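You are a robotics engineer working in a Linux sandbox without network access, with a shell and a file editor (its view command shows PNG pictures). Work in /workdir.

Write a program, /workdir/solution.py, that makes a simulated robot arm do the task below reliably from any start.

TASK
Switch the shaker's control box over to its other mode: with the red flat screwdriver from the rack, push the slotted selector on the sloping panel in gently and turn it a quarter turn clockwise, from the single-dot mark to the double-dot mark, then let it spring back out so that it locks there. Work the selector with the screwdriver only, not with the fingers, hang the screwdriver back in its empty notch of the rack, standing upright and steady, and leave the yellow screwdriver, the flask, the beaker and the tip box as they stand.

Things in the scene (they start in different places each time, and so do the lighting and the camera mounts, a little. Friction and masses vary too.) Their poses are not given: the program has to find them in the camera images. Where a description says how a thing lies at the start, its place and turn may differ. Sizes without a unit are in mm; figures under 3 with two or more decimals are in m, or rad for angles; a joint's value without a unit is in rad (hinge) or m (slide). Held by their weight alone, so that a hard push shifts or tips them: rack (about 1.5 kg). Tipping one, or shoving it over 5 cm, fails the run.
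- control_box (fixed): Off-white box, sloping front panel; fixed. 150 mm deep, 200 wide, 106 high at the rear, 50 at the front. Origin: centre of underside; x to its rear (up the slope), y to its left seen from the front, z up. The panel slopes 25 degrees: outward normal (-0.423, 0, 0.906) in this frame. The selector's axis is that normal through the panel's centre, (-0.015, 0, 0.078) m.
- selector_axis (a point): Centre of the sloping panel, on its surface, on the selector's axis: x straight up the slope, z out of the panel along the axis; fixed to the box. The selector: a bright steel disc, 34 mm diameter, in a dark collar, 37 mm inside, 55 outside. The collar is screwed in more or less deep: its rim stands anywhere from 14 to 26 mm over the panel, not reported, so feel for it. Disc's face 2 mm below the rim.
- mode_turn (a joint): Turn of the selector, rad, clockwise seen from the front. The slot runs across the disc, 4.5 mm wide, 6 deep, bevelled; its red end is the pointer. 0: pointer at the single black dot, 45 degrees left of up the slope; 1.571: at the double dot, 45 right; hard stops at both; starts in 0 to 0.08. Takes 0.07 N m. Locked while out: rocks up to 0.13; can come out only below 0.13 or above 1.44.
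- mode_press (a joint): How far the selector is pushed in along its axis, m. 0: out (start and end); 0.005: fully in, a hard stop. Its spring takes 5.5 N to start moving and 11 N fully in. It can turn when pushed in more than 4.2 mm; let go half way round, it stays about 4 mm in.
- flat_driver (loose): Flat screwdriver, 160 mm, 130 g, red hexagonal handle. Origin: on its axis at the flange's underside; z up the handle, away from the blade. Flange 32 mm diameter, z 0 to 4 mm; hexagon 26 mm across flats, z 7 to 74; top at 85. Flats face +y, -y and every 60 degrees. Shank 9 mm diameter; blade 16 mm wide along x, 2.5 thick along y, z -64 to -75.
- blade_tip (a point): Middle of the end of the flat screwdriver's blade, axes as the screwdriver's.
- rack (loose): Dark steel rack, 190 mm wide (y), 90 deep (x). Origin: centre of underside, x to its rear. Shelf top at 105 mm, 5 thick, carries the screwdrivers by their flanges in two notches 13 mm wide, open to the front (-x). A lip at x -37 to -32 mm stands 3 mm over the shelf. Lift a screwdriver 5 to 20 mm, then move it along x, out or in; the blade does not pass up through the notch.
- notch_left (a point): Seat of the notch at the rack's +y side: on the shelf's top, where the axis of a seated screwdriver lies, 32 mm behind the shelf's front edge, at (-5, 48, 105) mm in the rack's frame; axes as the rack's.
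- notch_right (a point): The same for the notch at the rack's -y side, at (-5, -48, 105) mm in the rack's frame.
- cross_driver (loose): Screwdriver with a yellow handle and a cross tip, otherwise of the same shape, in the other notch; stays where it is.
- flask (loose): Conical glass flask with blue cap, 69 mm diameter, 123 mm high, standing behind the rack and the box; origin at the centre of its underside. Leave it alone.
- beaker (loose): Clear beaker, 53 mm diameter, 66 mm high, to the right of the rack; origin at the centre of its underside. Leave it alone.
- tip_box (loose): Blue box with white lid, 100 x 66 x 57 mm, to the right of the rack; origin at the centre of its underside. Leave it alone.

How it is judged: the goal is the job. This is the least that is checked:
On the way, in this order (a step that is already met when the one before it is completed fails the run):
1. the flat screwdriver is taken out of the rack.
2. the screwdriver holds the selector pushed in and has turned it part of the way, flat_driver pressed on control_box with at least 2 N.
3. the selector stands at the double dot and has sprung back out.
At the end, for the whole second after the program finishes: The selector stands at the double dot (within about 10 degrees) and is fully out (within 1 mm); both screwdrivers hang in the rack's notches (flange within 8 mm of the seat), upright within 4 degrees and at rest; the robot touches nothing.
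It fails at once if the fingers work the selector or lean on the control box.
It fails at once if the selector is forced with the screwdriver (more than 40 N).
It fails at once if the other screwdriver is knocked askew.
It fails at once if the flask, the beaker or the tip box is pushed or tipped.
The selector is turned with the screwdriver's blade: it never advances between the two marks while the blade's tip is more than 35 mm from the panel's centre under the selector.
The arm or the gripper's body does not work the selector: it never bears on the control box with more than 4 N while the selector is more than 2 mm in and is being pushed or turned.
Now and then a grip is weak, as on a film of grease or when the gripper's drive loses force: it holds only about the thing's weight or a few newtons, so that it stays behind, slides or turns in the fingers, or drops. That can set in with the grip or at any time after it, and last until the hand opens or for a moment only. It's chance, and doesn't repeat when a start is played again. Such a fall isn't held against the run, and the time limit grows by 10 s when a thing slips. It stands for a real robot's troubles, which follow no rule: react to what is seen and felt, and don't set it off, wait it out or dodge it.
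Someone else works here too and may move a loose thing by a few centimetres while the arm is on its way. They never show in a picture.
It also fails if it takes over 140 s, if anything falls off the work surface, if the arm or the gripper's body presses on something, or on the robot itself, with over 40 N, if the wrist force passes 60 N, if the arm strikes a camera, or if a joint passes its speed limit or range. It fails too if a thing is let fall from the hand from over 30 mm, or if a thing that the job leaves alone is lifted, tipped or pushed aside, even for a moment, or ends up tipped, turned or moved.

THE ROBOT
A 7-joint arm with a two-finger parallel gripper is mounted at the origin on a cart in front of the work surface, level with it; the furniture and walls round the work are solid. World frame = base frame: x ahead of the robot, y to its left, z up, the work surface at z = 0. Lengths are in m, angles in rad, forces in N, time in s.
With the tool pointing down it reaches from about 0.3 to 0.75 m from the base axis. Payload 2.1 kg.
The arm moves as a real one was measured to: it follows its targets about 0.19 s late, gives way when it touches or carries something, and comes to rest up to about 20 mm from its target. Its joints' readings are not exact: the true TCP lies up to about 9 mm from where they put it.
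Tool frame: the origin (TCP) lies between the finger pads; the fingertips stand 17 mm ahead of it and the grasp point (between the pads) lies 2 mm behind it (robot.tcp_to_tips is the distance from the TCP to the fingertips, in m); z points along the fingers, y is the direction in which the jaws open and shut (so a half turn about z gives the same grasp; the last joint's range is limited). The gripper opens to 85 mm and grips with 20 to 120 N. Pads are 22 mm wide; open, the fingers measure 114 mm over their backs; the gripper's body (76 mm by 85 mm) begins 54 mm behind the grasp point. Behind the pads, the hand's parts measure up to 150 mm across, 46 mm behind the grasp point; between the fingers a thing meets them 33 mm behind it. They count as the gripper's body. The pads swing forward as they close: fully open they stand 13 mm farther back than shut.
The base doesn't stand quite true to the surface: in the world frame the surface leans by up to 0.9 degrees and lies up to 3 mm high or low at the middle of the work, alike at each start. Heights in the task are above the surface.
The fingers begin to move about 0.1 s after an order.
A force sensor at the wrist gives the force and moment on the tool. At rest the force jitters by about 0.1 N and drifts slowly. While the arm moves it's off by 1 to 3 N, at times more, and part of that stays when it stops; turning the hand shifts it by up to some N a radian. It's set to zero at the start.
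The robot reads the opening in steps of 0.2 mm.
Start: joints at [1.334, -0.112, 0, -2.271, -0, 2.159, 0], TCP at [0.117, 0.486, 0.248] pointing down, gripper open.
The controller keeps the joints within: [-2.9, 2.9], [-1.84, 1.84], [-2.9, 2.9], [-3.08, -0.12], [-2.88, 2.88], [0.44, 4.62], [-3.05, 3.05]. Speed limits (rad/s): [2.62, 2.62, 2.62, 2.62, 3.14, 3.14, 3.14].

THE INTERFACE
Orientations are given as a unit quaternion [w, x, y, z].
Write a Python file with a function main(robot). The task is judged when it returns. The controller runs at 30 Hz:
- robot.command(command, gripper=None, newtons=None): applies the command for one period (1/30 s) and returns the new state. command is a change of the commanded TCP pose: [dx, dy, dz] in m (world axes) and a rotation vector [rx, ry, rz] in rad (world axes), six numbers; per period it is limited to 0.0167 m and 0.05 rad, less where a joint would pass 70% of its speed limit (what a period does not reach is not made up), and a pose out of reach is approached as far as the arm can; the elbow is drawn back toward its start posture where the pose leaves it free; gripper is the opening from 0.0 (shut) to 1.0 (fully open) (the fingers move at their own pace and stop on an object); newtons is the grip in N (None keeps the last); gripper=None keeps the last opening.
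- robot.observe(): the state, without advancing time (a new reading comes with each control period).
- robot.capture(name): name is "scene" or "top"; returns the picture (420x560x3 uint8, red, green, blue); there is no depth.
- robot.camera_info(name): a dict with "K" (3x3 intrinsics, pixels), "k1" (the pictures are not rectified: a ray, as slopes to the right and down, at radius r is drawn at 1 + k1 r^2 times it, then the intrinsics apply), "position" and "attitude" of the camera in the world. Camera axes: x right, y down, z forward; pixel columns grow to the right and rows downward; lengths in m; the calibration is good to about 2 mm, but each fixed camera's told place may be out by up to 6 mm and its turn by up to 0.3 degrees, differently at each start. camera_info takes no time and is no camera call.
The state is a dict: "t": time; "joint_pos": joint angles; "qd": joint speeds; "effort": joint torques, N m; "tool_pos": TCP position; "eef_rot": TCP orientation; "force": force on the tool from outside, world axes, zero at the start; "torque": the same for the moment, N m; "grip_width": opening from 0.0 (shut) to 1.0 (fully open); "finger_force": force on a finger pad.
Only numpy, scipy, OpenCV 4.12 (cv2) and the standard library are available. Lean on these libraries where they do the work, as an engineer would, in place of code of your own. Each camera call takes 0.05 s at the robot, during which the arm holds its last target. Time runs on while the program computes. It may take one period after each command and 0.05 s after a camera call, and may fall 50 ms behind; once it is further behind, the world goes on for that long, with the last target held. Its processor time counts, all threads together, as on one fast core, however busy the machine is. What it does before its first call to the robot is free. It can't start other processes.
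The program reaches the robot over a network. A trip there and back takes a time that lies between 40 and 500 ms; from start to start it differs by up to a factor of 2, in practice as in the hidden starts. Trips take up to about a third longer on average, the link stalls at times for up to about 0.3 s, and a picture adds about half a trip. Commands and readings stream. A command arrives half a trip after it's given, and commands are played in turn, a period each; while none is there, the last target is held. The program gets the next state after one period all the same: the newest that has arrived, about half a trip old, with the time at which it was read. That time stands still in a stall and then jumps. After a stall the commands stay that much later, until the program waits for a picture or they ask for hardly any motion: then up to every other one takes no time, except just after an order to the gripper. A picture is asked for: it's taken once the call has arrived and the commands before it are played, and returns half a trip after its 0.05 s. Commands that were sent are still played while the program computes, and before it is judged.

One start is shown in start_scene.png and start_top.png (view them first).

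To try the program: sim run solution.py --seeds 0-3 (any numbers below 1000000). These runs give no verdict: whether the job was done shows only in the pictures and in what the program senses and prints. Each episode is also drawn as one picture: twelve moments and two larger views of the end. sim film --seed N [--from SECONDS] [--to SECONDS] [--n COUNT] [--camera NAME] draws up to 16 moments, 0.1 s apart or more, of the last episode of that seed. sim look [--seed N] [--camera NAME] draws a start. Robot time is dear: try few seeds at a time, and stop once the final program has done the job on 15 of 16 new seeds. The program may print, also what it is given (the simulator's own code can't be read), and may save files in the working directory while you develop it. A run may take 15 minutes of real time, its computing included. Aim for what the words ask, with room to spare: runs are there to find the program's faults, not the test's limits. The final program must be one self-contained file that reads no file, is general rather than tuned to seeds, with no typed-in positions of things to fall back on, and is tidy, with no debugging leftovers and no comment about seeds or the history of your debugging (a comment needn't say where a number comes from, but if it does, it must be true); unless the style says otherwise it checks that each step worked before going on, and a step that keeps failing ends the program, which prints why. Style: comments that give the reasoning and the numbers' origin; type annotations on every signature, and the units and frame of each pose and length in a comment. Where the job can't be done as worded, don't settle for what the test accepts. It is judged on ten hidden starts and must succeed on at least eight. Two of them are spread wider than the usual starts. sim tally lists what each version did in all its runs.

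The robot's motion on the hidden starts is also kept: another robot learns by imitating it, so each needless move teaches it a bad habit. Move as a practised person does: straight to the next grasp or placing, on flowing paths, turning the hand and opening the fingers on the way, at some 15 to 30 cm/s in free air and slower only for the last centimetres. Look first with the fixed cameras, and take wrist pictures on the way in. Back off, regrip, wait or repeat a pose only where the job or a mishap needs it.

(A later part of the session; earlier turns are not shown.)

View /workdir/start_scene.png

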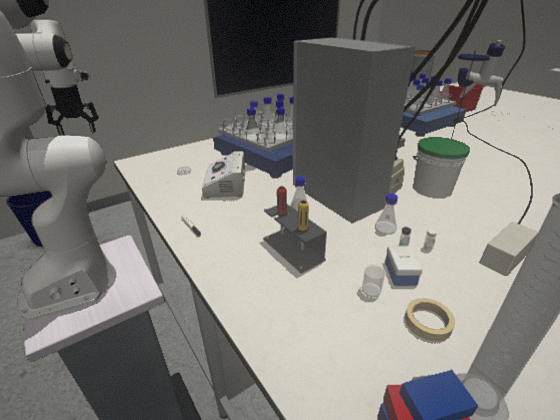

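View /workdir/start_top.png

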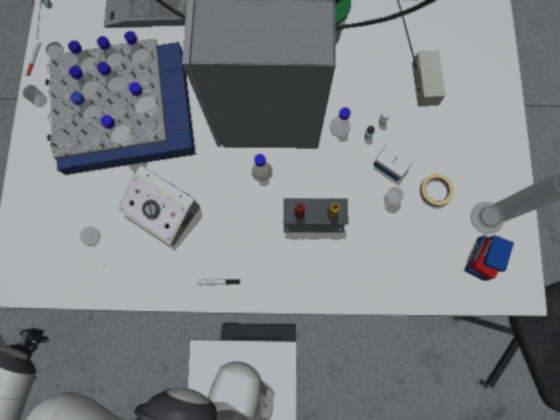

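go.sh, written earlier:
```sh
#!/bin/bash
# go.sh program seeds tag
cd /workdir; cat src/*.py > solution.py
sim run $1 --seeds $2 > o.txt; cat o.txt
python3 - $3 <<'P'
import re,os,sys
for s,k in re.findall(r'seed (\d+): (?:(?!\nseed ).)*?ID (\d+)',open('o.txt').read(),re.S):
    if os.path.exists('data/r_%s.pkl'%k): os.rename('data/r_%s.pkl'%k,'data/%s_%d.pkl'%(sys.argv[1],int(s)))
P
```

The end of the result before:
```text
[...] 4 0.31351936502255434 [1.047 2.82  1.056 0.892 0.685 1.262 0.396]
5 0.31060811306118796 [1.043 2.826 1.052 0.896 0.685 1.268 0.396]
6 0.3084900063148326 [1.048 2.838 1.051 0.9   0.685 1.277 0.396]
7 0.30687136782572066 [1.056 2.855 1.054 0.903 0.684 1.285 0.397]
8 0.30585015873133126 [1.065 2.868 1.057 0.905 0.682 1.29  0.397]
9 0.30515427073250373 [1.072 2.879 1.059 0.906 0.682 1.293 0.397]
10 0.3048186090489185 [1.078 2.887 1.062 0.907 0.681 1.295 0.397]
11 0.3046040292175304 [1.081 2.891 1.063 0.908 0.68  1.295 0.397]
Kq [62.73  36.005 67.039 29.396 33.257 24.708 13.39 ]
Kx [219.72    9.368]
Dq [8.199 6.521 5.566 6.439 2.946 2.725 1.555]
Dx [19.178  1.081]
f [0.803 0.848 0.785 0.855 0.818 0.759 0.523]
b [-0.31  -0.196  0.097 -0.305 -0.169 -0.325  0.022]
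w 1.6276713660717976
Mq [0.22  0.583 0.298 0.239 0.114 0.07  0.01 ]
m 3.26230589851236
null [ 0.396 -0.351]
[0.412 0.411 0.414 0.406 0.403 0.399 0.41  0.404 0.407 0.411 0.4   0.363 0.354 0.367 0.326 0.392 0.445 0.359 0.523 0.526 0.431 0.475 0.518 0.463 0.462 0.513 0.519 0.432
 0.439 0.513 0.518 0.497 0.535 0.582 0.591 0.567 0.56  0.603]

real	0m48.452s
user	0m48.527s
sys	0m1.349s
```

```bash
cd /workdir; python3 - <<'E'
import sys; sys.path.insert(0,'dev'); from ed import *
between('src/c_arm.py','# The arm behaves as','def ease(','''# The arm behaves as a mass on springs and dampers, at its joints and at its tool, with dry
# friction in the joints (all measured, by fitting that model to logged moves).
JOINT_SPRING = np.diag([63, 36, 67, 29.4, 33.3, 24.7, 13.4])  # N m/rad
TOOL_SPRING = np.diag([220, 220, 220, 9.4, 9.4, 9.4])  # N/m, then N m/rad
JOINT_DAMPER = np.diag([8.2, 6.5, 5.6, 6.4, 2.9, 2.7, 1.6])  # N m s/rad
TOOL_DAMPER = np.diag([19, 19, 19, 1.1, 1.1, 1.1])  # N s/m, then N m s/rad
JOINT_INERTIA = np.diag([0.22, 0.58, 0.30, 0.24, 0.11, 0.07, 0.01])  # kg m^2
WRIST_MASS = 3.3  # kg, lumped 0.25 m behind the TCP
JOINT_FRICTION = np.array([0.80, 0.85, 0.79, 0.86, 0.82, 0.76, 0.52])  # N m
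JOINT_LOAD = np.array([-0.31, -0.20, 0.10, -0.31, -0.17, -0.33, 0.02])  # N m that the drives leave out
TOOL_LOAD = 1.6  # N of weight that the drives leave out
ELBOW_PULL = np.array([0, 1, 1, 1, 1, 1, 0]) * 0.022  # per period, toward the start posture


''')
edit('src/c_arm.py','''        wrench = np.array([0, 0, self.payload, 0, 0, 0]) + (0 if push is None else push)
        torque = 0.9 * JOINT_FRICTION * self.sliding + JOINT_LOAD + jacobian.T @ wrench
''','''        speed = self.speed + 0.6 * (change / PERIOD - self.speed)  # smoothed, as force feedback is rough
        acceleration, self.speed = (speed - self.speed) / PERIOD, speed
        wrist = jacobian[:3] + np.cross(jacobian[3:], -0.25 * goal[:3, 2], axis=0)
        wrench = np.array([0, 0, TOOL_LOAD + self.payload, 0, 0, 0]) + (0 if push is None else push)
        torque = (0.9 * JOINT_FRICTION * self.sliding + JOINT_LOAD + jacobian.T @ wrench
                  + (JOINT_DAMPER + jacobian.T @ TOOL_DAMPER @ jacobian) @ speed
                  + (JOINT_INERTIA + WRIST_MASS * wrist.T @ wrist) @ acceleration)
''','(offset + self.trim + change * LEAD / PERIOD)','(offset + self.trim)',
'        self.trail = deque(','        self.speed = np.zeros(7)  # rad/s, of the posture\n        self.trail = deque(')
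edit('src/a_head.py','''# The dark cap on top of the wrist, in the tool frame (m, measured).
WRIST_CAP = lathe((0.0335, -0.337))''','''# The edge of the dark cap on top of the wrist, in the last link's frame at joint 7 = 0 (m, measured).
WRIST_CAP = carry(pose((0, 0, -0.074), (0, 0, 0)), lathe((1, 0), sides=32) * (0.0335, 0.0335, 0))''',
'''    finger.append(block((-0.011, 0.011), (opening / 2, opening / 2 + 0.0075), (wrist[1], tip)))
''','''    if pads:
        finger.append(block((-0.011, 0.011), (opening / 2, opening / 2 + 0.0075), (wrist[1], tip)))
''','def gripper_solids(opening: float)','def gripper_solids(opening: float, pads: bool = True)','The black body and finger linkages at a pad gap of opening (m); m, tool frame.','The black body, the linkages and the grey pads at a pad gap of opening (m); m, tool frame.')
between('src/b_vision.py','''        def place(state: Array) -> Array:
            return hand_pose(state, picture.joints)''','    def find_pair','''        def hand(state: Array) -> Array:
            return hand_pose(state, picture.joints)

        def wrist(state: Array) -> Array:
            return link_poses(picture.joints + state[..., JOINT_ERROR])[5] @ LINKS[6]

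        if picture.name == "top":
            return Sighting(picture, [Shape(wrist, [WRIST_CAP], "dark")], [], reach)
        shape = Shape(hand, gripper_solids(picture.opening, pads=False), "dark", inset=0.19)
        return Sighting(picture, [shape], self.screens(picture, "hand"), reach)

''')
E
cat > dev/calib2.py <<'E'
from lib import *
from pv import pics
from solution import lathe,block,pose,carry
names='cx cy cz a b tilt inset gz'.split()+['j%d'%i for i in range(1,8)]+['c%d'%i for i in range(12)]+['s0','s1','s2']
th=np.r_[-2,0,-74,34,33.5,0,1.9,0,np.zeros(22)]
if os.path.exists('data/th.npy'): th=np.load('data/th.npy')
sg=np.r_[5,2,10,3,3,300,3,1,np.full(7,float(os.environ.get('J',.01))),np.full(12,float(os.environ.get('C',.01))),3,10,10]; th0=np.r_[th[:8],np.zeros(22)]; th[8:27]*=sg[8:27]>.1; th0[7]=0;th0[1]=0
def setm(th):
    g=dict(zip(names,th*1e-3)); S.WRIST_CAP[:]=carry(pose((g['cx'],g['cy'],g['cz']),(0,g['tilt'],0)),lathe((1,0),sides=32)*(g['a'],g['b'],0)); return g
def mean(th):
    m=np.zeros(37); m[12:19]=th[8:15]; m[:12]=th[15:27]; m[19:22]=th[27:30]; return m*1e-3
def sd(pic,x,sh,px,dz):
    d=[]
    for so in sh.solids:
        c=pic.project(x,S.carry(sh.place(x),so+(0,0,dz)))[0]; st,_,n=S.hull_sides(c); d.append(np.max(px@n.T-np.sum(c[st]*n,1),1))
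    return np.min(d,0)
def sysid(k):
    d=pickle.load(open('data/s_%03d.pkl'%k,'rb')); out=[]
    for n,im,s,_ in d['pics']:
        P=S.Picture(n,d['info'][n],im,s['joint_pos'],s['grip_width']*.085); P.rgb=im; out.append(P)
    return [out[1],out[0]]+out[2:]
R=[sysid(0),sysid(1)]+[pics(f) for f in sys.argv[1:]]
for it in range(4):
    setm(th); H=np.diag(1/sg**2); G=(th-th0)/sg**2; out=[]; ims=[]; rs=[]
    for P in R:
        s=S.Scene(); s.belief.reset(S.SURFACE,0,(.0003,.001,.001)); s.belief.mean+=mean(th); s.survey(P[0],P[1]); b0=s.belief.copy(); E=[]
        for p in P[2:]: S.absorb(s.belief,[s.hand_sighting(p,7)],2)
        s.belief.cov=b0.cov.copy(); x=s.state.copy()
        for p in P[2:]:
            q=s.hand_sighting(p,0); sh=q.shapes[0]; o=S.trace(p,x,sh,q.screens); e,c=S.find_edges(p,o,np.zeros(2)); e-=o.normals*sh.inset; E.append((p,sh,e,c))
            if P is R[-1] or P is R[0]: ims.append(overlay(p,x,[q],S.carry(S.hand_pose(x,p.joints),(0,0,-.06 if p.name=='scene' else -.33)),40 if p.name=='scene' else 20,4 if p.name=='scene' else 8))
        def res(x,th):
            g=setm(th); return np.concatenate([sd(p,x,sh,e,g['gz']*(p.name=='scene'))+g['inset']*1e2*(p.name=='scene') for p,sh,e,c in E])
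        r=res(x,th); w=np.concatenate([e[3] for e in E])/(1+(r/.4)**2)/1.**2
        Jx=np.zeros((len(r),37)); Jx[:,:19]=np.array([res(x+1e-4*np.eye(37)[i],th)-r for i in range(19)]).T/1e-4
        Jt=np.zeros((len(r),len(th))); Jt[:,:8]=np.array([res(x,th+.1*e)-r for e in np.eye(len(th))[:8]]).T/.1; setm(th)
        s0=S.Scene(); s0.belief.reset(S.SURFACE,0,(.0003,.001,.001)); Wp=np.zeros((37,37)); Wp[:22,:22]=np.linalg.inv(s0.belief.cov[:22,:22]); Mt=np.array([mean(e) for e in np.eye(len(th))]).T
        W0=np.linalg.inv(b0.cov); A=Jx.T@(w[:,None]*Jx)+W0; B=Jx.T@(w[:,None]*Jt)-Wp@Mt; gx=Jx.T@(w*r)+W0@(x-b0.mean)
        H+=Jt.T@(w[:,None]*Jt)+Mt.T@Wp@Mt-B.T@np.linalg.solve(A,B); G+=Jt.T@(w*r)-Mt.T@Wp@(x-mean(th))-B.T@np.linalg.solve(A,gx)
        x=x-np.linalg.solve(A,gx); q=P[2].joints
        out.append(np.r_[x[12:19],S.gap(S.hand_pose(x,q),S.link_poses(q)[-1]),x[:12]]*1e3); rs.append(np.median(np.abs(r)))
    th=th-np.linalg.solve(H,G); print(th[:8],th[8:15],th[15:27],th[27:],np.mean(rs))
print(np.array(out).round(1)); print(np.std(out,0)); print(np.sqrt(np.diag(np.linalg.inv(H)))); np.save('data/th.npy',th)
cv2.imwrite('pics/m.png',mont(ims,6))
E
export OMP_NUM_THREADS=1; time python3 dev/calib2.py t1_0 t1_1
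```

View /workdir/pics/m.png

```text
[  -0.27    2.44  -72.63   33.89   33.62 -134.44    2.38   -0.59] [ 0.  0.  0. -0.  0. -0.  0.] [ 0.  0. -0.  0.  0.  0.  0.  0.  0.  0. -0. -0.] [-1.04  3.51 -0.05] 0.4816063278242464
[  -0.06    2.81  -72.42   34.4    33.68 -177.61    2.57   -0.97] [ 0.  0.  0. -0.  0. -0.  0.] [ 0.  0. -0.  0.  0.  0.  0.  0.  0.  0. -0. -0.] [-1.01  4.59 -0.17] 0.3648503427976317
[  -0.03    2.96  -72.4    34.67   33.71 -194.28    2.67   -1.25] [ 0.  0.  0. -0.  0. -0.  0.] [ 0.  0. -0.  0.  0.  0.  0.  0.  0.  0. -0. -0.] [-0.96  4.82 -0.07] 0.35274564807422415
[  -0.      3.03  -72.34   34.83   33.72 -202.31    2.71   -1.42] [ 0.  0.  0. -0.  0. -0.  0.] [ 0.  0. -0.  0.  0.  0.  0.  0.  0.  0. -0. -0.] [-0.91  4.89 -0.01] 0.355831613042427
[[  2.8   1.1   2.5  -6.6   7.8  -9.    1.1  -6.2   0.9  -4.4  -3.9  17.3   0.9   1.4  -0.1  -4.9   1.9   0.4   2.2  -2.3   2.8   2.8   1.9  -2.3   0.2]
 [  1.6   1.8   1.   -5.    7.3  -9.9   1.4  -5.2  -0.2  -4.1  -4.1  17.2  -2.    3.3  -0.2  -2.5  -1.2   1.7   0.2   0.6   3.8   3.8  -0.9  -0.3  -0.1]
 [ -0.2  -5.6   1.9  -7.   15.3  -2.6   6.6  -1.1   4.6  -0.5  15.7  -2.6 -13.9  -0.4   7.1   1.7   2.1  -0.3  -0.7   1.1   7.1   1.4   1.4  -0.2  -1. ]
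 [ -0.3   3.    1.2  -3.6   7.6  -5.5   6.3  -2.8   2.3  -3.7   7.8  10.2 -10.   -0.2  -0.2  -2.7  -0.5  -0.8   0.4   4.3  -1.5   1.2   2.8   1.8  -1.1]]
[1.3  3.37 0.61 1.37 3.33 2.89 2.6  2.01 1.78 1.56 8.35 8.1  5.93 1.49 3.14 2.39 1.47 0.94 1.05 2.35 3.05 1.06 1.35 1.43 0.57]
[0.52 0.63 0.67 0.14 0.09 6.88 0.25 0.5  0.01 0.01 0.01 0.01 0.01 0.01 0.01 0.01 0.01 0.01 0.01 0.01 0.01 0.01 0.01 0.01 0.01 0.01 0.01 0.7  1.25 1.42]

real	0m41.905s
user	0m40.371s
sys	0m1.264s
```

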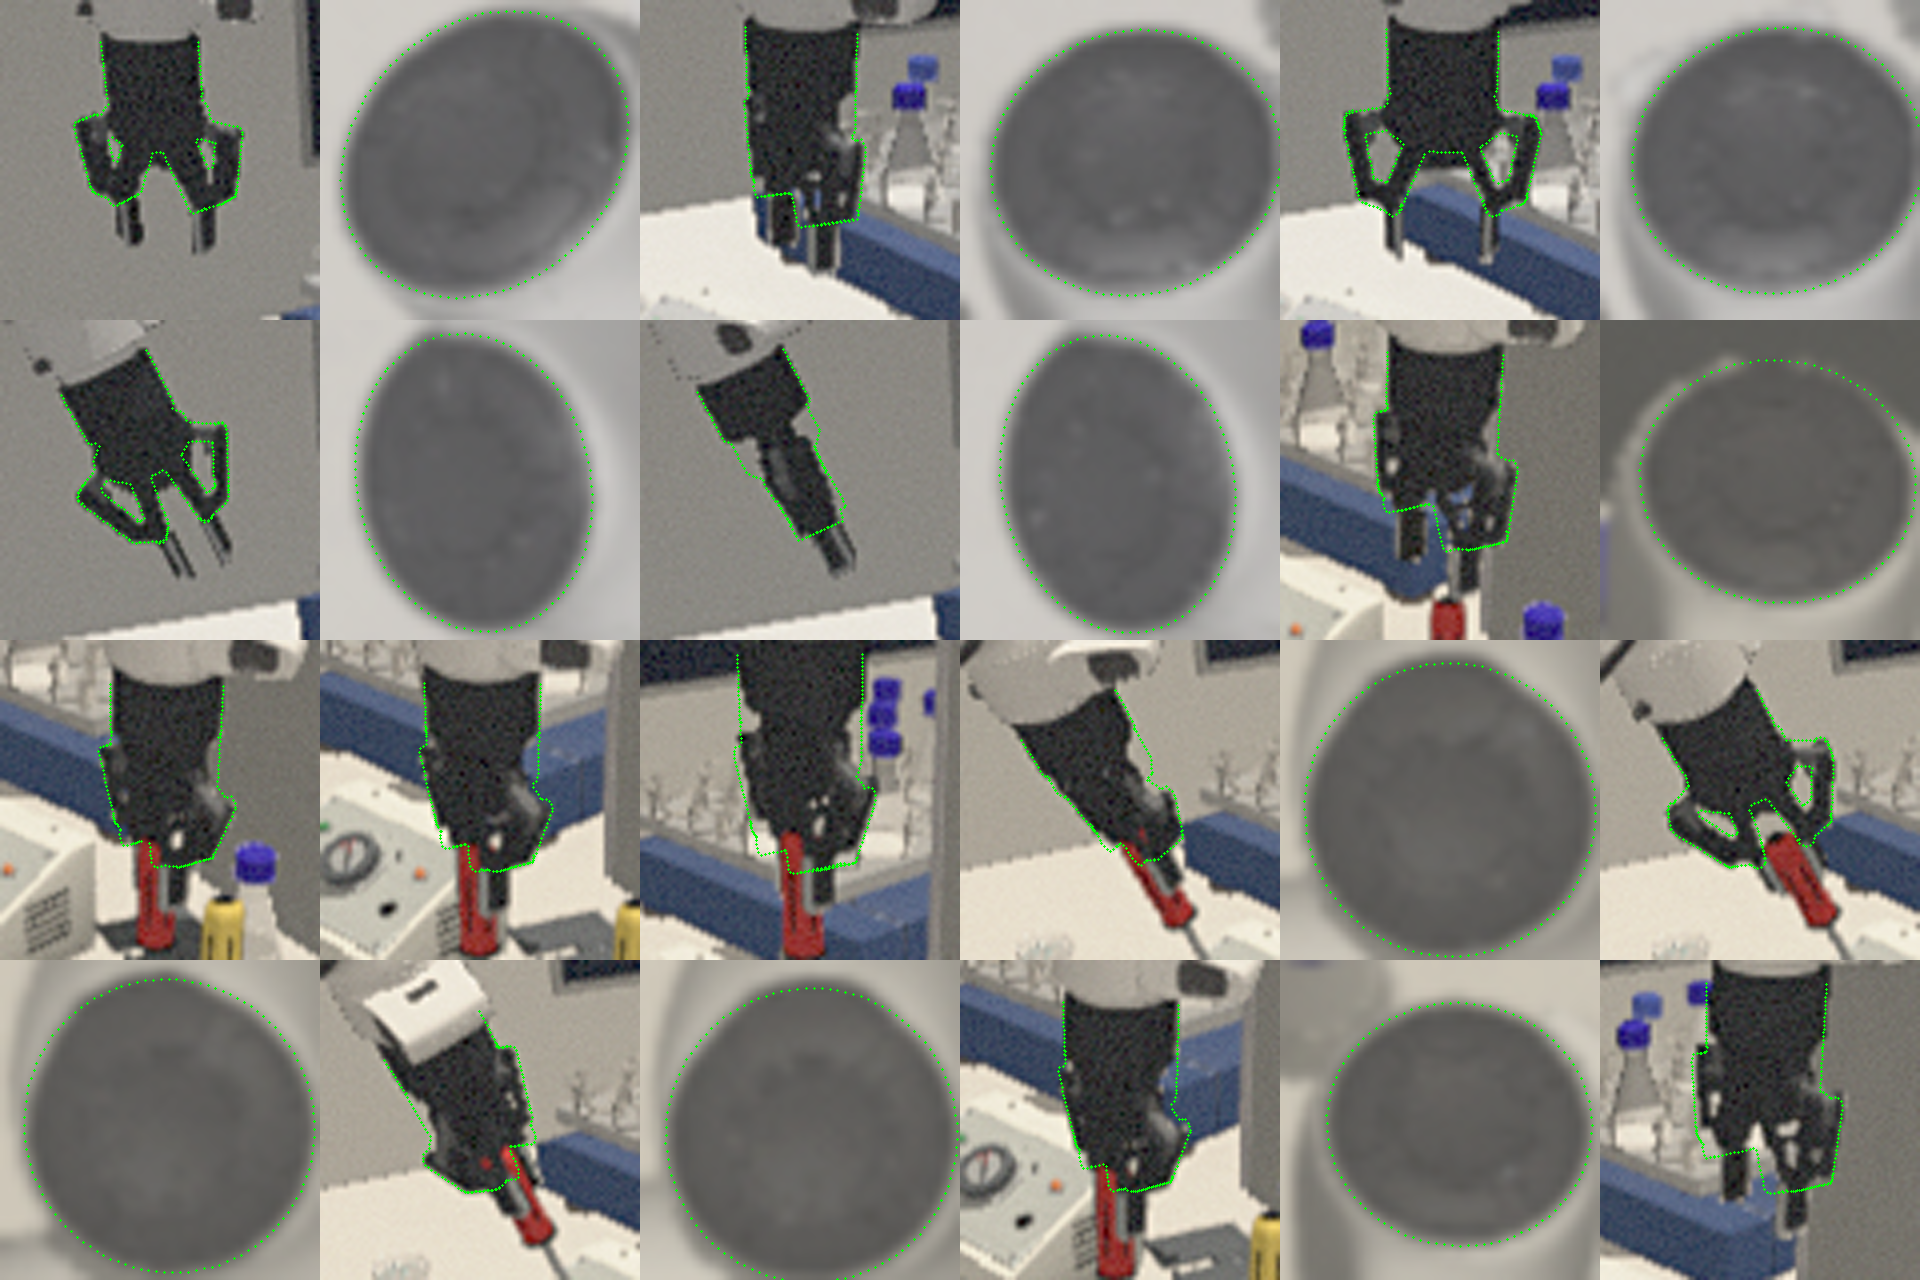

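```bash
cd /workdir; python3 - <<'E'
import sys; sys.path.insert(0,'dev'); from ed import *
edit('src/a_head.py','carry(pose((0, 0, -0.074), (0, 0, 0)), lathe((1, 0), sides=32) * (0.0335, 0.0335, 0))','carry(pose((0, 0.003, -0.0723), (0, -0.2, 0)), lathe((1, 0), sides=32) * (0.0348, 0.0337, 0))',
'''np.vstack([block((-0.030, 0.030), (-0.022, 0.022), (-0.112, -0.085)),
                       block((-0.018, 0.018), (-0.038, 0.038), (-0.100, -0.085)),
                       block((-0.018, 0.018), (-0.019, 0.019), (-0.072,))])]''','''np.vstack([block((-0.016, 0.016), (-0.035, 0.035), (-0.112, -0.085)),
                       block((-0.016, 0.016), (-0.019, 0.019), (-0.072,))])]''',
'BLADE = np.vstack([lathe((0.0045, -0.050), sides=12), block((-0.008, 0.008), (-0.00125, 0.00125), (-0.075, -0.064))])','BLADE = np.vstack([lathe((0.0045, -0.046), sides=12),\n                   block((-0.008, 0.008), (-0.00125, 0.00125), (-0.075, -0.064))])',
'from scipy import ndimage\nfrom scipy.interpolate import CubicSpline\n','')
edit('src/b_vision.py','''        return ndimage.map_coordinates(self.channels[channel], [pixels[..., 1], pixels[..., 0]],
                                       order=1, mode="nearest")''','''        """A channel's values at a list, or a table, of pixels."""
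        if pixels.size == 0:
            return np.zeros(pixels.shape[:-1])
        places = pixels.reshape(-1, *pixels.shape[-2:]).astype(np.float32)
        return cv2.remap(self.channels[channel], places, None, cv2.INTER_LINEAR,
                         borderMode=cv2.BORDER_REPLICATE).reshape(pixels.shape[:-1])''',
'''def covered(pixels: Array, corners: Array, margin: float) -> Array:
    """Which pixels lie within margin (pixels) of the corners' convex hull."""
    start, _, normals = hull_sides(corners)
    return np.max(pixels @ normals.T - np.sum(corners[start] * normals, 1), 1) < margin''',
'''def outside(pixels: Array, corners: Array) -> Array:
    """How far (pixels) each pixel lies outside the corners' convex hull; negative inside."""
    start, _, normals = hull_sides(corners)
    return np.max(pixels @ normals.T - np.sum(corners[start] * normals, 1), -1)''',
'covered(pixels, corners, 1.5) &','(outside(pixels, corners) < 1.5) &','~covered(pixels + 0.7 * normals, corners, 0.2)','(outside(pixels + 0.7 * normals, corners) > 0.2)',
'''"dark", inset=0.19)
        return Sighting(picture, [shape], self.screens(picture, "hand"), reach)''','''"dark", inset=0.25)
        return Sighting(picture, [shape], self.screens(picture, "hand"), reach)''',
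'''        self.lying: Array | None = None  # its expected world pose, after a fall
''','''        self.lying: Array | None = None  # its expected world pose, after a fall
        self.backdrop: dict[str, Picture] = {}  # each camera's view of the undisturbed bench
''','''        self.seat_driver()
        self.find_pair(top, BOX''','''        self.backdrop = {"top": top, "scene": side_view}
        self.seat_driver()
        self.find_pair(top, BOX''')
s=open('src/b_vision.py').read()
s+='''
    def blade_misfits(self, picture: Picture) -> Array:
        """How badly a picture fits the held blade lying as expected, or turned by 60 or 120 degrees.

        The hexagon fixes the blade's direction in the fingers only up to these three. Each
        silhouette is painted in plain grey over the backdrop, shaded as its surroundings are now.
        """
        driver = self.driver_pose(self.state, picture.joints)
        region = picture.project(self.state, carry(driver, lathe((0.009, -0.030), (0.009, -0.076))))[0]
        low, high = region.min(0).astype(int) - 5, region.max(0).astype(int) + 7
        pixels = np.stack(np.meshgrid(np.arange(low[0], high[0]), np.arange(low[1], high[1])), -1).astype(float)
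        seen, before = picture.sample("light", pixels), self.backdrop[picture.name].sample("light", pixels) + 1
        shank = picture.project(self.state, carry(driver, SHANK))[0]
        unknown = np.minimum(outside(pixels, region), outside(pixels, shank)) < 1.3
        shade = cv2.inpaint(np.clip(seen / before * 160, 0, 255).astype(np.uint8), unknown.astype(np.uint8),
                            2, cv2.INPAINT_NS) / 160
        judged = outside(pixels, region) < 1.3
        pixels, seen, behind = pixels[judged], seen[judged], (before * shade)[judged]
        ends = picture.project(self.state, carry(driver, [(0, 0, -0.046), (0, 0, -0.064)]))[0]
        flat = np.clip((pixels - ends[0]) @ (ends[1] - ends[0]) / np.sum((ends[1] - ends[0]) ** 2), 0, 1)
        steps = np.arange(-0.75, 0.76, 0.375)
        shifted = pixels + np.stack(np.meshgrid(steps, steps), -1).reshape(-1, 1, 2)
        misfits = []
        for turn in np.radians([0, 60, 120]):
            blade = picture.project(self.state, carry(driver @ spin(turn), BLADE))[0]
            cover = np.clip(0.5 - np.minimum(outside(shifted, blade), outside(shifted, shank)) / 1.5, 0, 1)
            basis = vector(cover * flat, cover * (1 - flat))  # the flat and the round shine differently
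            rest = seen - (1 - cover) * behind
            left = rest - (basis @ (np.linalg.pinv(basis) @ rest[..., None]))[..., 0]
            misfits.append(np.log1p((left / 12) ** 2).sum(1).min())
        return np.array(misfits)

    def follow_rack(self, pictures: Sequence[Picture]) -> bool:
        """Update the rack from new pictures; returns whether someone or something has moved it."""
        def sightings(reach: int) -> list[Sighting]:
            makers = [self.rack_sighting, self.yellow_sighting]
            if self.held is None and self.lying is None:
                makers.append(self.handle_sighting)
            return [make(picture, reach) for picture in pictures for make in makers]

        before = self.belief.copy()
        yellow = self.yellow_sighting(pictures[-1], 0)  # the side view shows it wherever the arm is
        shift = best_shift(yellow.picture, [trace(yellow.picture, self.state, yellow.shapes[0], [])], 26)[0]
        pixel = yellow.picture.project(self.state, carry(self.yellow_pose(self.state), [(0, 0, 0.04)]))[0]
        height = self.yellow_pose(self.state)[2, 3] + 0.04
        old, new = yellow.picture.locate(self.state, np.vstack([pixel, pixel + shift]), height)
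        self.belief.loosen(RACK, (0.02, 0.02, 0.15))
        self.belief.mean[RACK] += (*(new - old)[:2], 0)
        far = np.abs(shift).max() > 1
        for reach in (6, 3, 1) if far else (2,):
            absorb(self.belief, sightings(reach), 2)
        change = self.state[RACK] - before.mean[RACK]
        moved = np.linalg.norm(change[:2]) > 0.002 or abs(change[2]) > 0.02
        if not moved:  # what was seen and felt of it before still holds
            self.belief = before
            absorb(self.belief, sightings(0), 1)
        return bool(moved)

    def follow_hand(self, pictures: Sequence[Picture]) -> list[float]:
        """Update the joints' errors, and the held screwdriver's pose, from new pictures."""
        sightings = [self.hand_sighting(picture, 4) for picture in pictures]
        if self.held is not None:
            side_view = pictures[-1]
            steel = Sighting(side_view, [self.driver_shape(side_view, [lathe((0.0045, -0.046), (0.0045, -0.012))], "dark")],
                             self.screens(side_view, "red"), 2)
            sightings += [self.handle_sighting(side_view, 3), steel]
        return absorb(self.belief, sightings)
'''
open('src/b_vision.py','w').write(s)
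edit('src/c_arm.py','''            duration = max(np.linalg.norm(change[:3]) / speed, np.linalg.norm(change[3:]) / 0.7, 0.4)
''','''            distance = np.linalg.norm(change[:3])
            duration = max(distance / speed, np.linalg.norm(change[3:]) / 0.7, np.sqrt(distance / 0.13), 0.25)
''')
E
cat > src/d_job.py <<'E'


# ---------------------------------------------------------------- the job

GRIP = 90.0  # N
WEIGHT = 0.130 * 9.81  # N, of the screwdriver (task)
APPROACH_OPENING = 0.060  # m: 15 mm to spare on each side of the handle
# The tool in the screwdriver's frame: the pads cover the hexagon's upper half and the
# handle's top stays 6 mm clear of the palm.
GRASP = pose((0, 0, 0.056), (np.pi, 0, 0))
HOVER = 0.070  # m above the grasp: the fingertips clear the handles' tops by 25 mm
LIFT = 0.012  # m: the middle of the 5 to 20 mm that the rack asks for (task)
OUT = 0.062  # m in front of the seat: the flange is clear of the lip
TRAVEL = 0.2  # m/s, mean speed in free air; the peak is nearly twice that
NO_OFFSET = np.eye(4)


class Mishap(Exception):
    """The screwdriver is not, or not firmly, where it should be."""


class Job:
    def __init__(self, robot: Any) -> None:
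        self.arm = Arm(robot)
        self.scene = Scene()
        self.switched = False

    # ---- helpers

    def as_read(self, tool: Array) -> Array:
        """The pose that the joints report when the tool truly is at a world pose."""
        return link_poses(solve_joints(self.arm.posture, tool) - self.scene.state[JOINT_ERROR])[-1]

    def in_hand(self) -> Array:
        """The screwdriver's pose in the tool frame."""
        state, joints = self.scene.state, self.arm.joints
        return inverse(hand_pose(state, joints)) @ self.scene.driver_pose(state, joints)

    def look(self, *names: str) -> list[Picture]:
        self.arm.wait(0.2)  # the arm's own lag: it must stand still for the joints to match the picture
        return [self.arm.look(name) for name in names]

    def grip_is_weak(self) -> bool:
        return self.arm.state["finger_force"] < 0.5 * GRIP

    # ---- taking the screwdriver

    def grasp_pose(self, side_view: Picture) -> Array:
        """World pose of the tool with its pads on a pair of the handle's flats."""
        scene = self.scene
        driver = scene.driver_pose(scene.state, side_view.joints) @ spin(scene.flat_turn(side_view))
        # Of the three pairs, take the one that faces the side camera: closing the jaws then
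        # settles the one direction that this camera cannot measure.
        view = heading(carry(inverse(driver), side_view.told[:3, 3])) + np.pi / 2
        return driver @ spin(view - wrap(view, np.pi / 3)) @ GRASP

    def grasp(self, side_view: Picture) -> None:
        arm, scene = self.arm, self.scene
        above = pose((0, 0, HOVER))
        arm.glide([(self.as_read(above @ self.grasp_pose(side_view)), TRAVEL * 1.15)], NO_OFFSET, APPROACH_OPENING)
        pictures = self.look("top", "scene")
        print('hand', np.array(scene.follow_hand(pictures)), scene.state[JOINT_ERROR] * 1e3)  #DBG
        moved = scene.follow_rack(pictures)
        print('moved', moved, scene.state[RACK], np.degrees([scene.flat_turn(side_view), scene.flat_turn(pictures[1])]))  #DBG
        goal = self.grasp_pose(pictures[1])
        if abs(wrap(heading(goal[:3, 0]) - heading(arm.goal[:3, 0]))) > np.pi / 6:
            goal = goal @ spin(np.pi / 3 * round(wrap(heading(goal[:3, 0]) - heading(arm.goal[:3, 0])) / (np.pi / 3)))
        goal = self.as_read(goal)
        arm.glide([(above @ goal, 0.1), (goal, 0.07)], NO_OFFSET)
        arm.wait(0.2)
        self.free_force = arm.force(6)
        for _ in range(60):
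            arm.step(arm.goal, opening=0, newtons=GRIP)
            if not self.grip_is_weak():
                break
        arm.wait(0.1)
        print('grip', arm.opening * 1e3, arm.state['finger_force'], arm.force() - self.free_force, gap(arm.tool, goal) * 1e3)  #DBG
        scene.held = inverse(GRASP)
        scene.belief.reset(DRIVER, 0, (0.004, 0.0002, 0.004, 0.002, 0.02, 0.005))
        joints = arm.joints

        def off_seat(state: Array) -> Array:
            return (inverse(scene.seat_pose(state)) @ scene.driver_pose(state, joints))[..., :3, 3]

        scene.belief.constrain(off_seat, (0.002, 0.0013, 0.0005))

    def take_out(self) -> None:
        arm, scene = self.arm, self.scene
        axes = scene.seat_pose(scene.state)[:3, :3]
        start = arm.goal
        arm.payload = WEIGHT
        arm.glide([(pose(axes @ (0, 0, LIFT)) @ start, 0.03)], NO_OFFSET)
        arm.wait(0.5)
        print('lifted', arm.force(6) - self.free_force, arm.state['finger_force'])  #DBG
        if self.grip_is_weak():
            raise Mishap("weak")
        arm.glide([(pose(axes @ (-OUT, 0, LIFT)) @ start, 0.06)], NO_OFFSET)

    # ---- working the selector

    def face_pose(self) -> Array:
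        """World pose of the disc's face: x toward the single dot, z out along the axis."""
        return rim_pose(self.scene.state) @ pose((0, 0, -0.002), (0, 0, np.pi / 4))

    def blade_goal(self, offset: Sequence[float], turn: float) -> Array:
        """Tool pose, as read, with the blade's tip at offset (m, face frame), turned clockwise (rad)."""
        tip = self.in_hand() @ BLADE_TIP
        goals = [self.face_pose() @ pose(offset, (0, 0, flip - turn)) @ inverse(tip) for flip in (0, np.pi)]
        # The blade fits either way round; leave the last joint room for the quarter turn.
        last = [self.last_joint(goal) for goal in goals]
        cost = [abs(q - self.arm.posture[6]) + 10 * max(q - 0.9, -2.6 - q, 0) for q in last]
        return self.as_read(goals[int(np.argmin(cost))])

    def last_joint(self, tool: Array) -> float:
        return wrap(solve_joints(self.arm.posture, tool)[6])

    def bring_to_selector(self) -> None:
        arm, scene = self.arm, self.scene
        tip = self.in_hand() @ BLADE_TIP
        goal = self.blade_goal((0, 0, 0.045), 0.04)
        arm.glide([(pose((0, 0, 0.11)) @ arm.goal, 0.15), (goal, TRAVEL)], tip)
        pictures = self.look("top", "scene")
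        print('held', np.array(scene.follow_hand(pictures)), scene.state[DRIVER] * 1e3, scene.state[JOINT_ERROR] * 1e3)  #DBG
        self.misfits = scene.blade_misfits(pictures[1])
        print('blade', self.misfits)  #DBG
        self.choose_blade()
        arm.glide([(self.blade_goal((0, -ASIDE, 0.014), 0.04), 0.05)], self.in_hand() @ BLADE_TIP)
        pictures = self.look("scene")
        print('held', np.array(scene.follow_hand(pictures)), scene.state[DRIVER] * 1e3, scene.state[JOINT_ERROR] * 1e3)  #DBG
        print('blade', scene.blade_misfits(pictures[0]))  #DBG

    def choose_blade(self) -> None:
        best = int(np.argmin(self.misfits))
        self.scene.turn_held(best * np.pi / 3)
        self.misfits = np.roll(self.misfits, -best)

    def work_selector(self) -> None:
        arm, scene = self.arm, self.scene
        tip = self.in_hand() @ BLADE_TIP
        start = self.blade_goal((0, 0, 0), 0)
        touch = Touch(arm, start @ tip, tip)
        flip = np.sign(self.face_pose()[:3, 0] @ touch.frame[:3, 0])
        arm.glide([(touch.tool_at(np.array([0, -ASIDE * flip, 0.004]), 0.04), 0.02)], tip)
        touch.place, touch.turn = np.array([0, -ASIDE * flip, 0.004]), 0.04
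        for _ in range(120):
            touch.step(3.5)
            if touch.force()[2] > 1.5:
                break
        face = touch.where()
        print('face', face * 1e3, arm.state['t'])  #DBG
        for _ in range(120):
            touch.place[1] += flip * 0.006 * PERIOD
            touch.step(3.5)
            if touch.where()[2] < face[2] - 0.002 or abs(touch.force()[1]) > 5:
                break
        print('drop', touch.where() * 1e3, touch.place * 1e3, touch.force(), arm.state['t'])  #DBG
        touch.place[1] = touch.where()[1]
        for index in range(60):
            touch.step(3.5 + 11.5 * ease(index / 30), yielding=True)
        print('pressed', touch.where() * 1e3, touch.place * 1e3, touch.force(), arm.state['t'])  #DBG
        if touch.where()[2] < face[2] - 0.009:
            for index in range(75):
                touch.turn = 0.04 + 1.55 * ease(index / 74)
                touch.step(15, yielding=True)
            while touch.turn < 1.8 and touch.torque() < 0.16:
                touch.turn += 0.04 * PERIOD
                touch.step(15, yielding=True)
            print('stop', touch.turned(), touch.turn, touch.torque(), touch.where() * 1e3, touch.force(), arm.state['t'])  #DBG
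        turned = touch.turned()
        for index in range(45):
            touch.turn += 0.2 * (turned - 0.06 - touch.turn)
            touch.step(15 - 16 * ease(index / 40), yielding=True)
        print('released', touch.where() * 1e3, touch.force(), arm.state['t'])  #DBG
        self.leave = touch.tool_at(touch.place * (1, 1, 0) + (0, 0, 0.04), touch.turn)
        self.touch = touch  #DBG

    # ---- hanging it back

    def hang(self) -> None:
        arm, scene = self.arm, self.scene

        def at(offset: Sequence[float]) -> Array:
            tool = scene.seat_pose(scene.state) @ pose(offset) @ spin(self.hang_turn) @ inverse(self.in_hand())
            return self.as_read(tool)

        self.hang_turn = 0.0
        self.hang_turn = wrap(self.grasp_heading - heading(at((0, 0, 0))[:3, 0]))
        tip = self.in_hand() @ BLADE_TIP
        arm.glide([(self.leave, 0.06), (at((-OUT - 0.01, 0, 0.125)), TRAVEL), (at((-OUT, 0, LIFT)), 0.12)], tip)
        pictures = self.look("top", "scene")
        print('held', np.array(scene.follow_hand(pictures)), scene.state[DRIVER] * 1e3, scene.state[JOINT_ERROR] * 1e3)  #DBG
        print('moved', scene.follow_rack(pictures), scene.state[RACK])  #DBG
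        arm.glide([(at((-OUT + 0.012, 0, LIFT)), 0.03), (at((-0.002, 0, LIFT)), 0.03), (at((-0.002, 0, -0.001)), 0.02)], tip)
        arm.payload = 0
        arm.wait(0.5)
        for _ in range(12):
            arm.step(arm.goal, opening=APPROACH_OPENING)
        scene.seat_driver()
        arm.glide([(pose((0, 0, HOVER + 0.01)) @ arm.goal, 0.1)], NO_OFFSET)
        pictures = self.look("top", "scene")

    def run(self) -> None:
        top, side_view = self.arm.look("top"), self.arm.look("scene")
        self.scene.survey(top, side_view)
        self.grasp(side_view)
        self.grasp_heading = heading(self.arm.goal[:3, 0])
        self.take_out()
        self.bring_to_selector()
        self.work_selector()
        self.hang()


ASIDE = 0.005


class Touch:
    """Holds a set force on the blade's tip along the z of a frame (as the joints read it)."""

    def __init__(self, arm: Arm, frame: Array, tip: Array) -> None:
        self.arm, self.frame, self.tip = arm, frame, tip  # tip: the blade's tip in the tool frame
        self.free_force, self.free_moment = arm.force(1), arm.moment(1)
        self.place = np.zeros(3)  # m, in the frame: the tip's goal
        self.turn = 0.0  # rad, clockwise about the frame's z: the blade's goal

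    def tool_at(self, place: Array, turn: float) -> Array:
        return self.frame @ pose(place, (0, 0, -turn)) @ inverse(self.tip)

    def where(self) -> Array:
        """The tip's present place (m, in the frame)."""
        return (inverse(self.frame) @ self.arm.tool @ self.tip)[:3, 3]

    def turned(self) -> float:
        """The blade's present clockwise turn (rad)."""
        return -heading((inverse(self.frame) @ self.arm.tool @ self.tip)[:3, 0])

    def force(self) -> Array:
        """The force on the tip (N, the frame's axes)."""
        return (self.arm.force() - self.free_force) @ self.frame[:3, :3]

    def torque(self) -> float:
        """The moment (N m) with which a clockwise turn is resisted."""
        return float((self.arm.moment() - self.free_moment) @ self.frame[:3, 2])

    def step(self, newtons: float, yielding: bool = False) -> None:
        force = self.force()
        if self.arm.stale < 3:
            self.place[2] += PERIOD * 0.002 * np.clip(force[2] - newtons, -5, 5)
            if yielding:
                self.place[:2] += PERIOD * 0.003 * (force[:2] - np.clip(force[:2], -1, 1))
        push = self.frame[:3, :3] @ (0, 0, -max(newtons - 3.5, 0))
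        goal = self.tool_at(self.place, self.turn)
        self.arm.step(goal, np.r_[push, np.cross(goal[:3, :3] @ self.tip[:3, 3], push)])


def main(robot: Any) -> None:
    cv2.setNumThreads(1)
    try:
        Job(robot).run()
    except Failure as failure:
        print("Stopped:", failure)
E
cat >> src/b_vision.py <<'E'

    def turn_held(self, angle: float) -> None:
        """Relabel the held screwdriver's axes by a turn (rad) about its z; it has not moved."""
        change = np.eye(STATE_SIZE)
        change[DRIVER, DRIVER] = np.kron(np.eye(2), spin(-angle)[:3, :3])
        self.held = self.held @ spin(angle)
        self.belief.mean, self.belief.cov = change @ self.belief.mean, change @ self.belief.cov @ change.T
E
cat > dev/t2.py <<'E'
import numpy as np, types
H=types.ModuleType('H'); exec(open('/workdir/dev/harness.py').read(),H.__dict__)
S=H.load(); np.set_printoptions(precision=2,suppress=True,linewidth=200)
def main(robot):
    def body(D):
        init=S.Job.__init__
        def init2(self,r): init(self,r); D['job']=self
        S.Job.__init__=init2
        tstep=S.Touch.step; D['touch']=[]
        def tstep2(self,*a,**k):
            tstep(self,*a,**k); D['touch'].append(np.r_[self.arm.state['t'],self.where(),self.place,self.force(),self.turned(),self.turn,self.torque()])
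        S.Touch.step=tstep2
        S.main(robot)
    H.run(robot,S,body)
E
cat > dev/tp.py <<'E'
from lib import *
D=pickle.load(open('data/%s.pkl'%sys.argv[1],'rb')); T=np.array(D['touch']); t=T[:,0]
if len(sys.argv)>2: T=T[(t>float(sys.argv[2]))&(t<float(sys.argv[3]))]; t=T[:,0]
plot('pics/p2.png',[('x,y meas / ref',t,T[:,[1,2,4,5]]*1e3),('z meas/ref',t,T[:,[3,6]]*1e3),('F',t,T[:,7:10]),('turn',t,T[:,10:12]),('torque',t,T[:,12])],H=230)
E
dev/go.sh dev/t2.py 1-2 t2
```

```text
seed 1: ran (38.14 s, 0.61 s of it while the program computed)
  peaks (forces smoothed over 0.04 s; joint_speed as a share of its limit): {'wrist_N': 21.12, 'joint_speed': 0.35}
  printed:
    ID 017713
    hand [0.73 0.53] [ 5.01  2.74  6.19 -5.23  0.41 -4.06 -9.91]
    moved False [ 0.56 -0.17 -0.16] [7. 7.]
    grip 24.894847775175645 87.76481764158234 [ 0.15  0.47 -0.99] [ 0.78  0.99 -0.85 -2.09  0.66  7.4 ]
    lifted [-0.94  0.6  -1.42] 87.77375679463148
    held [0.83 0.78 1.   0.86] [ 3.46 -0.06  1.16  0.    6.45 -0.08] [  2.3    5.73   3.61  -2.95   2.87  -4.55 -11.26]
    blade [42.99 34.66 60.75]
    held [0.65 1.   0.79] [ 1.74 -3.14  1.38  4.1   2.41 -0.09] [ 2.3   5.68  3.56 -3.3   4.31 -4.63 -9.77]
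    blade [20.54 23.86 32.07]
    face [-0.9  -5.02  0.74] 19.6417
    drop [2.62 9.76 0.83] [ 0.   19.   -1.55] [-0.31 -0.36  2.02] 23.6583
    pressed [ 2.78  7.8  -4.86] [-0.38 10.36 -6.75] [-1.43  1.49 21.86] 25.6667
    released [-0.06  8.83  1.69] [-0.07  0.17 -0.11] 27.1083
    held [0.99 0.6  1.   0.84] [ 1.37 -2.68  1.67 -3.81 -2.1  -0.12] [  0.86   6.51   4.55  -4.08   5.61  -5.2  -12.56]
    moved False [ 0.56 -0.17 -0.15]
seed 2: ran (42.81 s, 0.49 s of it while the program computed)
  peaks (forces smoothed over 0.04 s; joint_speed as a share of its limit): {'wrist_N': 20.58, 'joint_speed': 0.34}
  printed:
    ID 777172
    hand [0.96 0.58] [ 4.94  3.23  3.77 -4.87  1.07 -8.08 -7.26]
    moved False [ 0.48 -0.07 -0.  ] [2. 2.]
    grip 24.894847775175645 88.02005122415721 [-0.24  0.14 -1.06] [ 0.93 -1.8  -0.23 -2.17  0.24 -3.44]
    lifted [-0.82 -1.04 -1.28] 88.07423746213317
    held [0.95 0.79 0.96 0.84] [ 0.85 -0.03  0.68 -0.03 -1.2   0.13] [ 2.26  4.05  0.32 -3.9   2.12 -7.13 -9.05]
    blade [25.16 41.94 67.79]
    held [0.83 0.9  0.78] [ 1.16 -0.05  0.62 -0.08  0.62  0.12] [ 2.39  3.76  0.12 -3.92  2.77 -7.58 -9.01]
    blade [29.48 33.39 44.08]
    face [ 0.12 -4.46  3.08] 18.225
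    drop [0.43 3.18 1.02] [0.   7.   1.01] [ 0.04 -0.37  0.05] 20.2167
    pressed [-2.33  2.88 -8.58] [-0.96  2.52 -9.81] [-1.62  1.34 19.11] 22.1917
    stop 1.7732504328272607 1.8006666666666786 0.15276115641569174 [ 2.25  4.98 -8.42] [ 0.55 -0.29 11.93] 29.9417
    released [ 2.8   4.81 -4.98] [-1.08  0.4   7.18] 31.425
    held [0.97 0.58 1.   0.  ] [  0.19  -0.08   1.1    0.04 -12.24   0.23] [  2.27   3.69  -0.21  -3.92   2.17  -7.05 -10.56]
    moved False [ 0.48 -0.07  0.  ]
seed 1 drawn, picture: /workdir/pics/film_29_1.png
seed 2 drawn, picture: /workdir/pics/film_29_2.png
2 run
```

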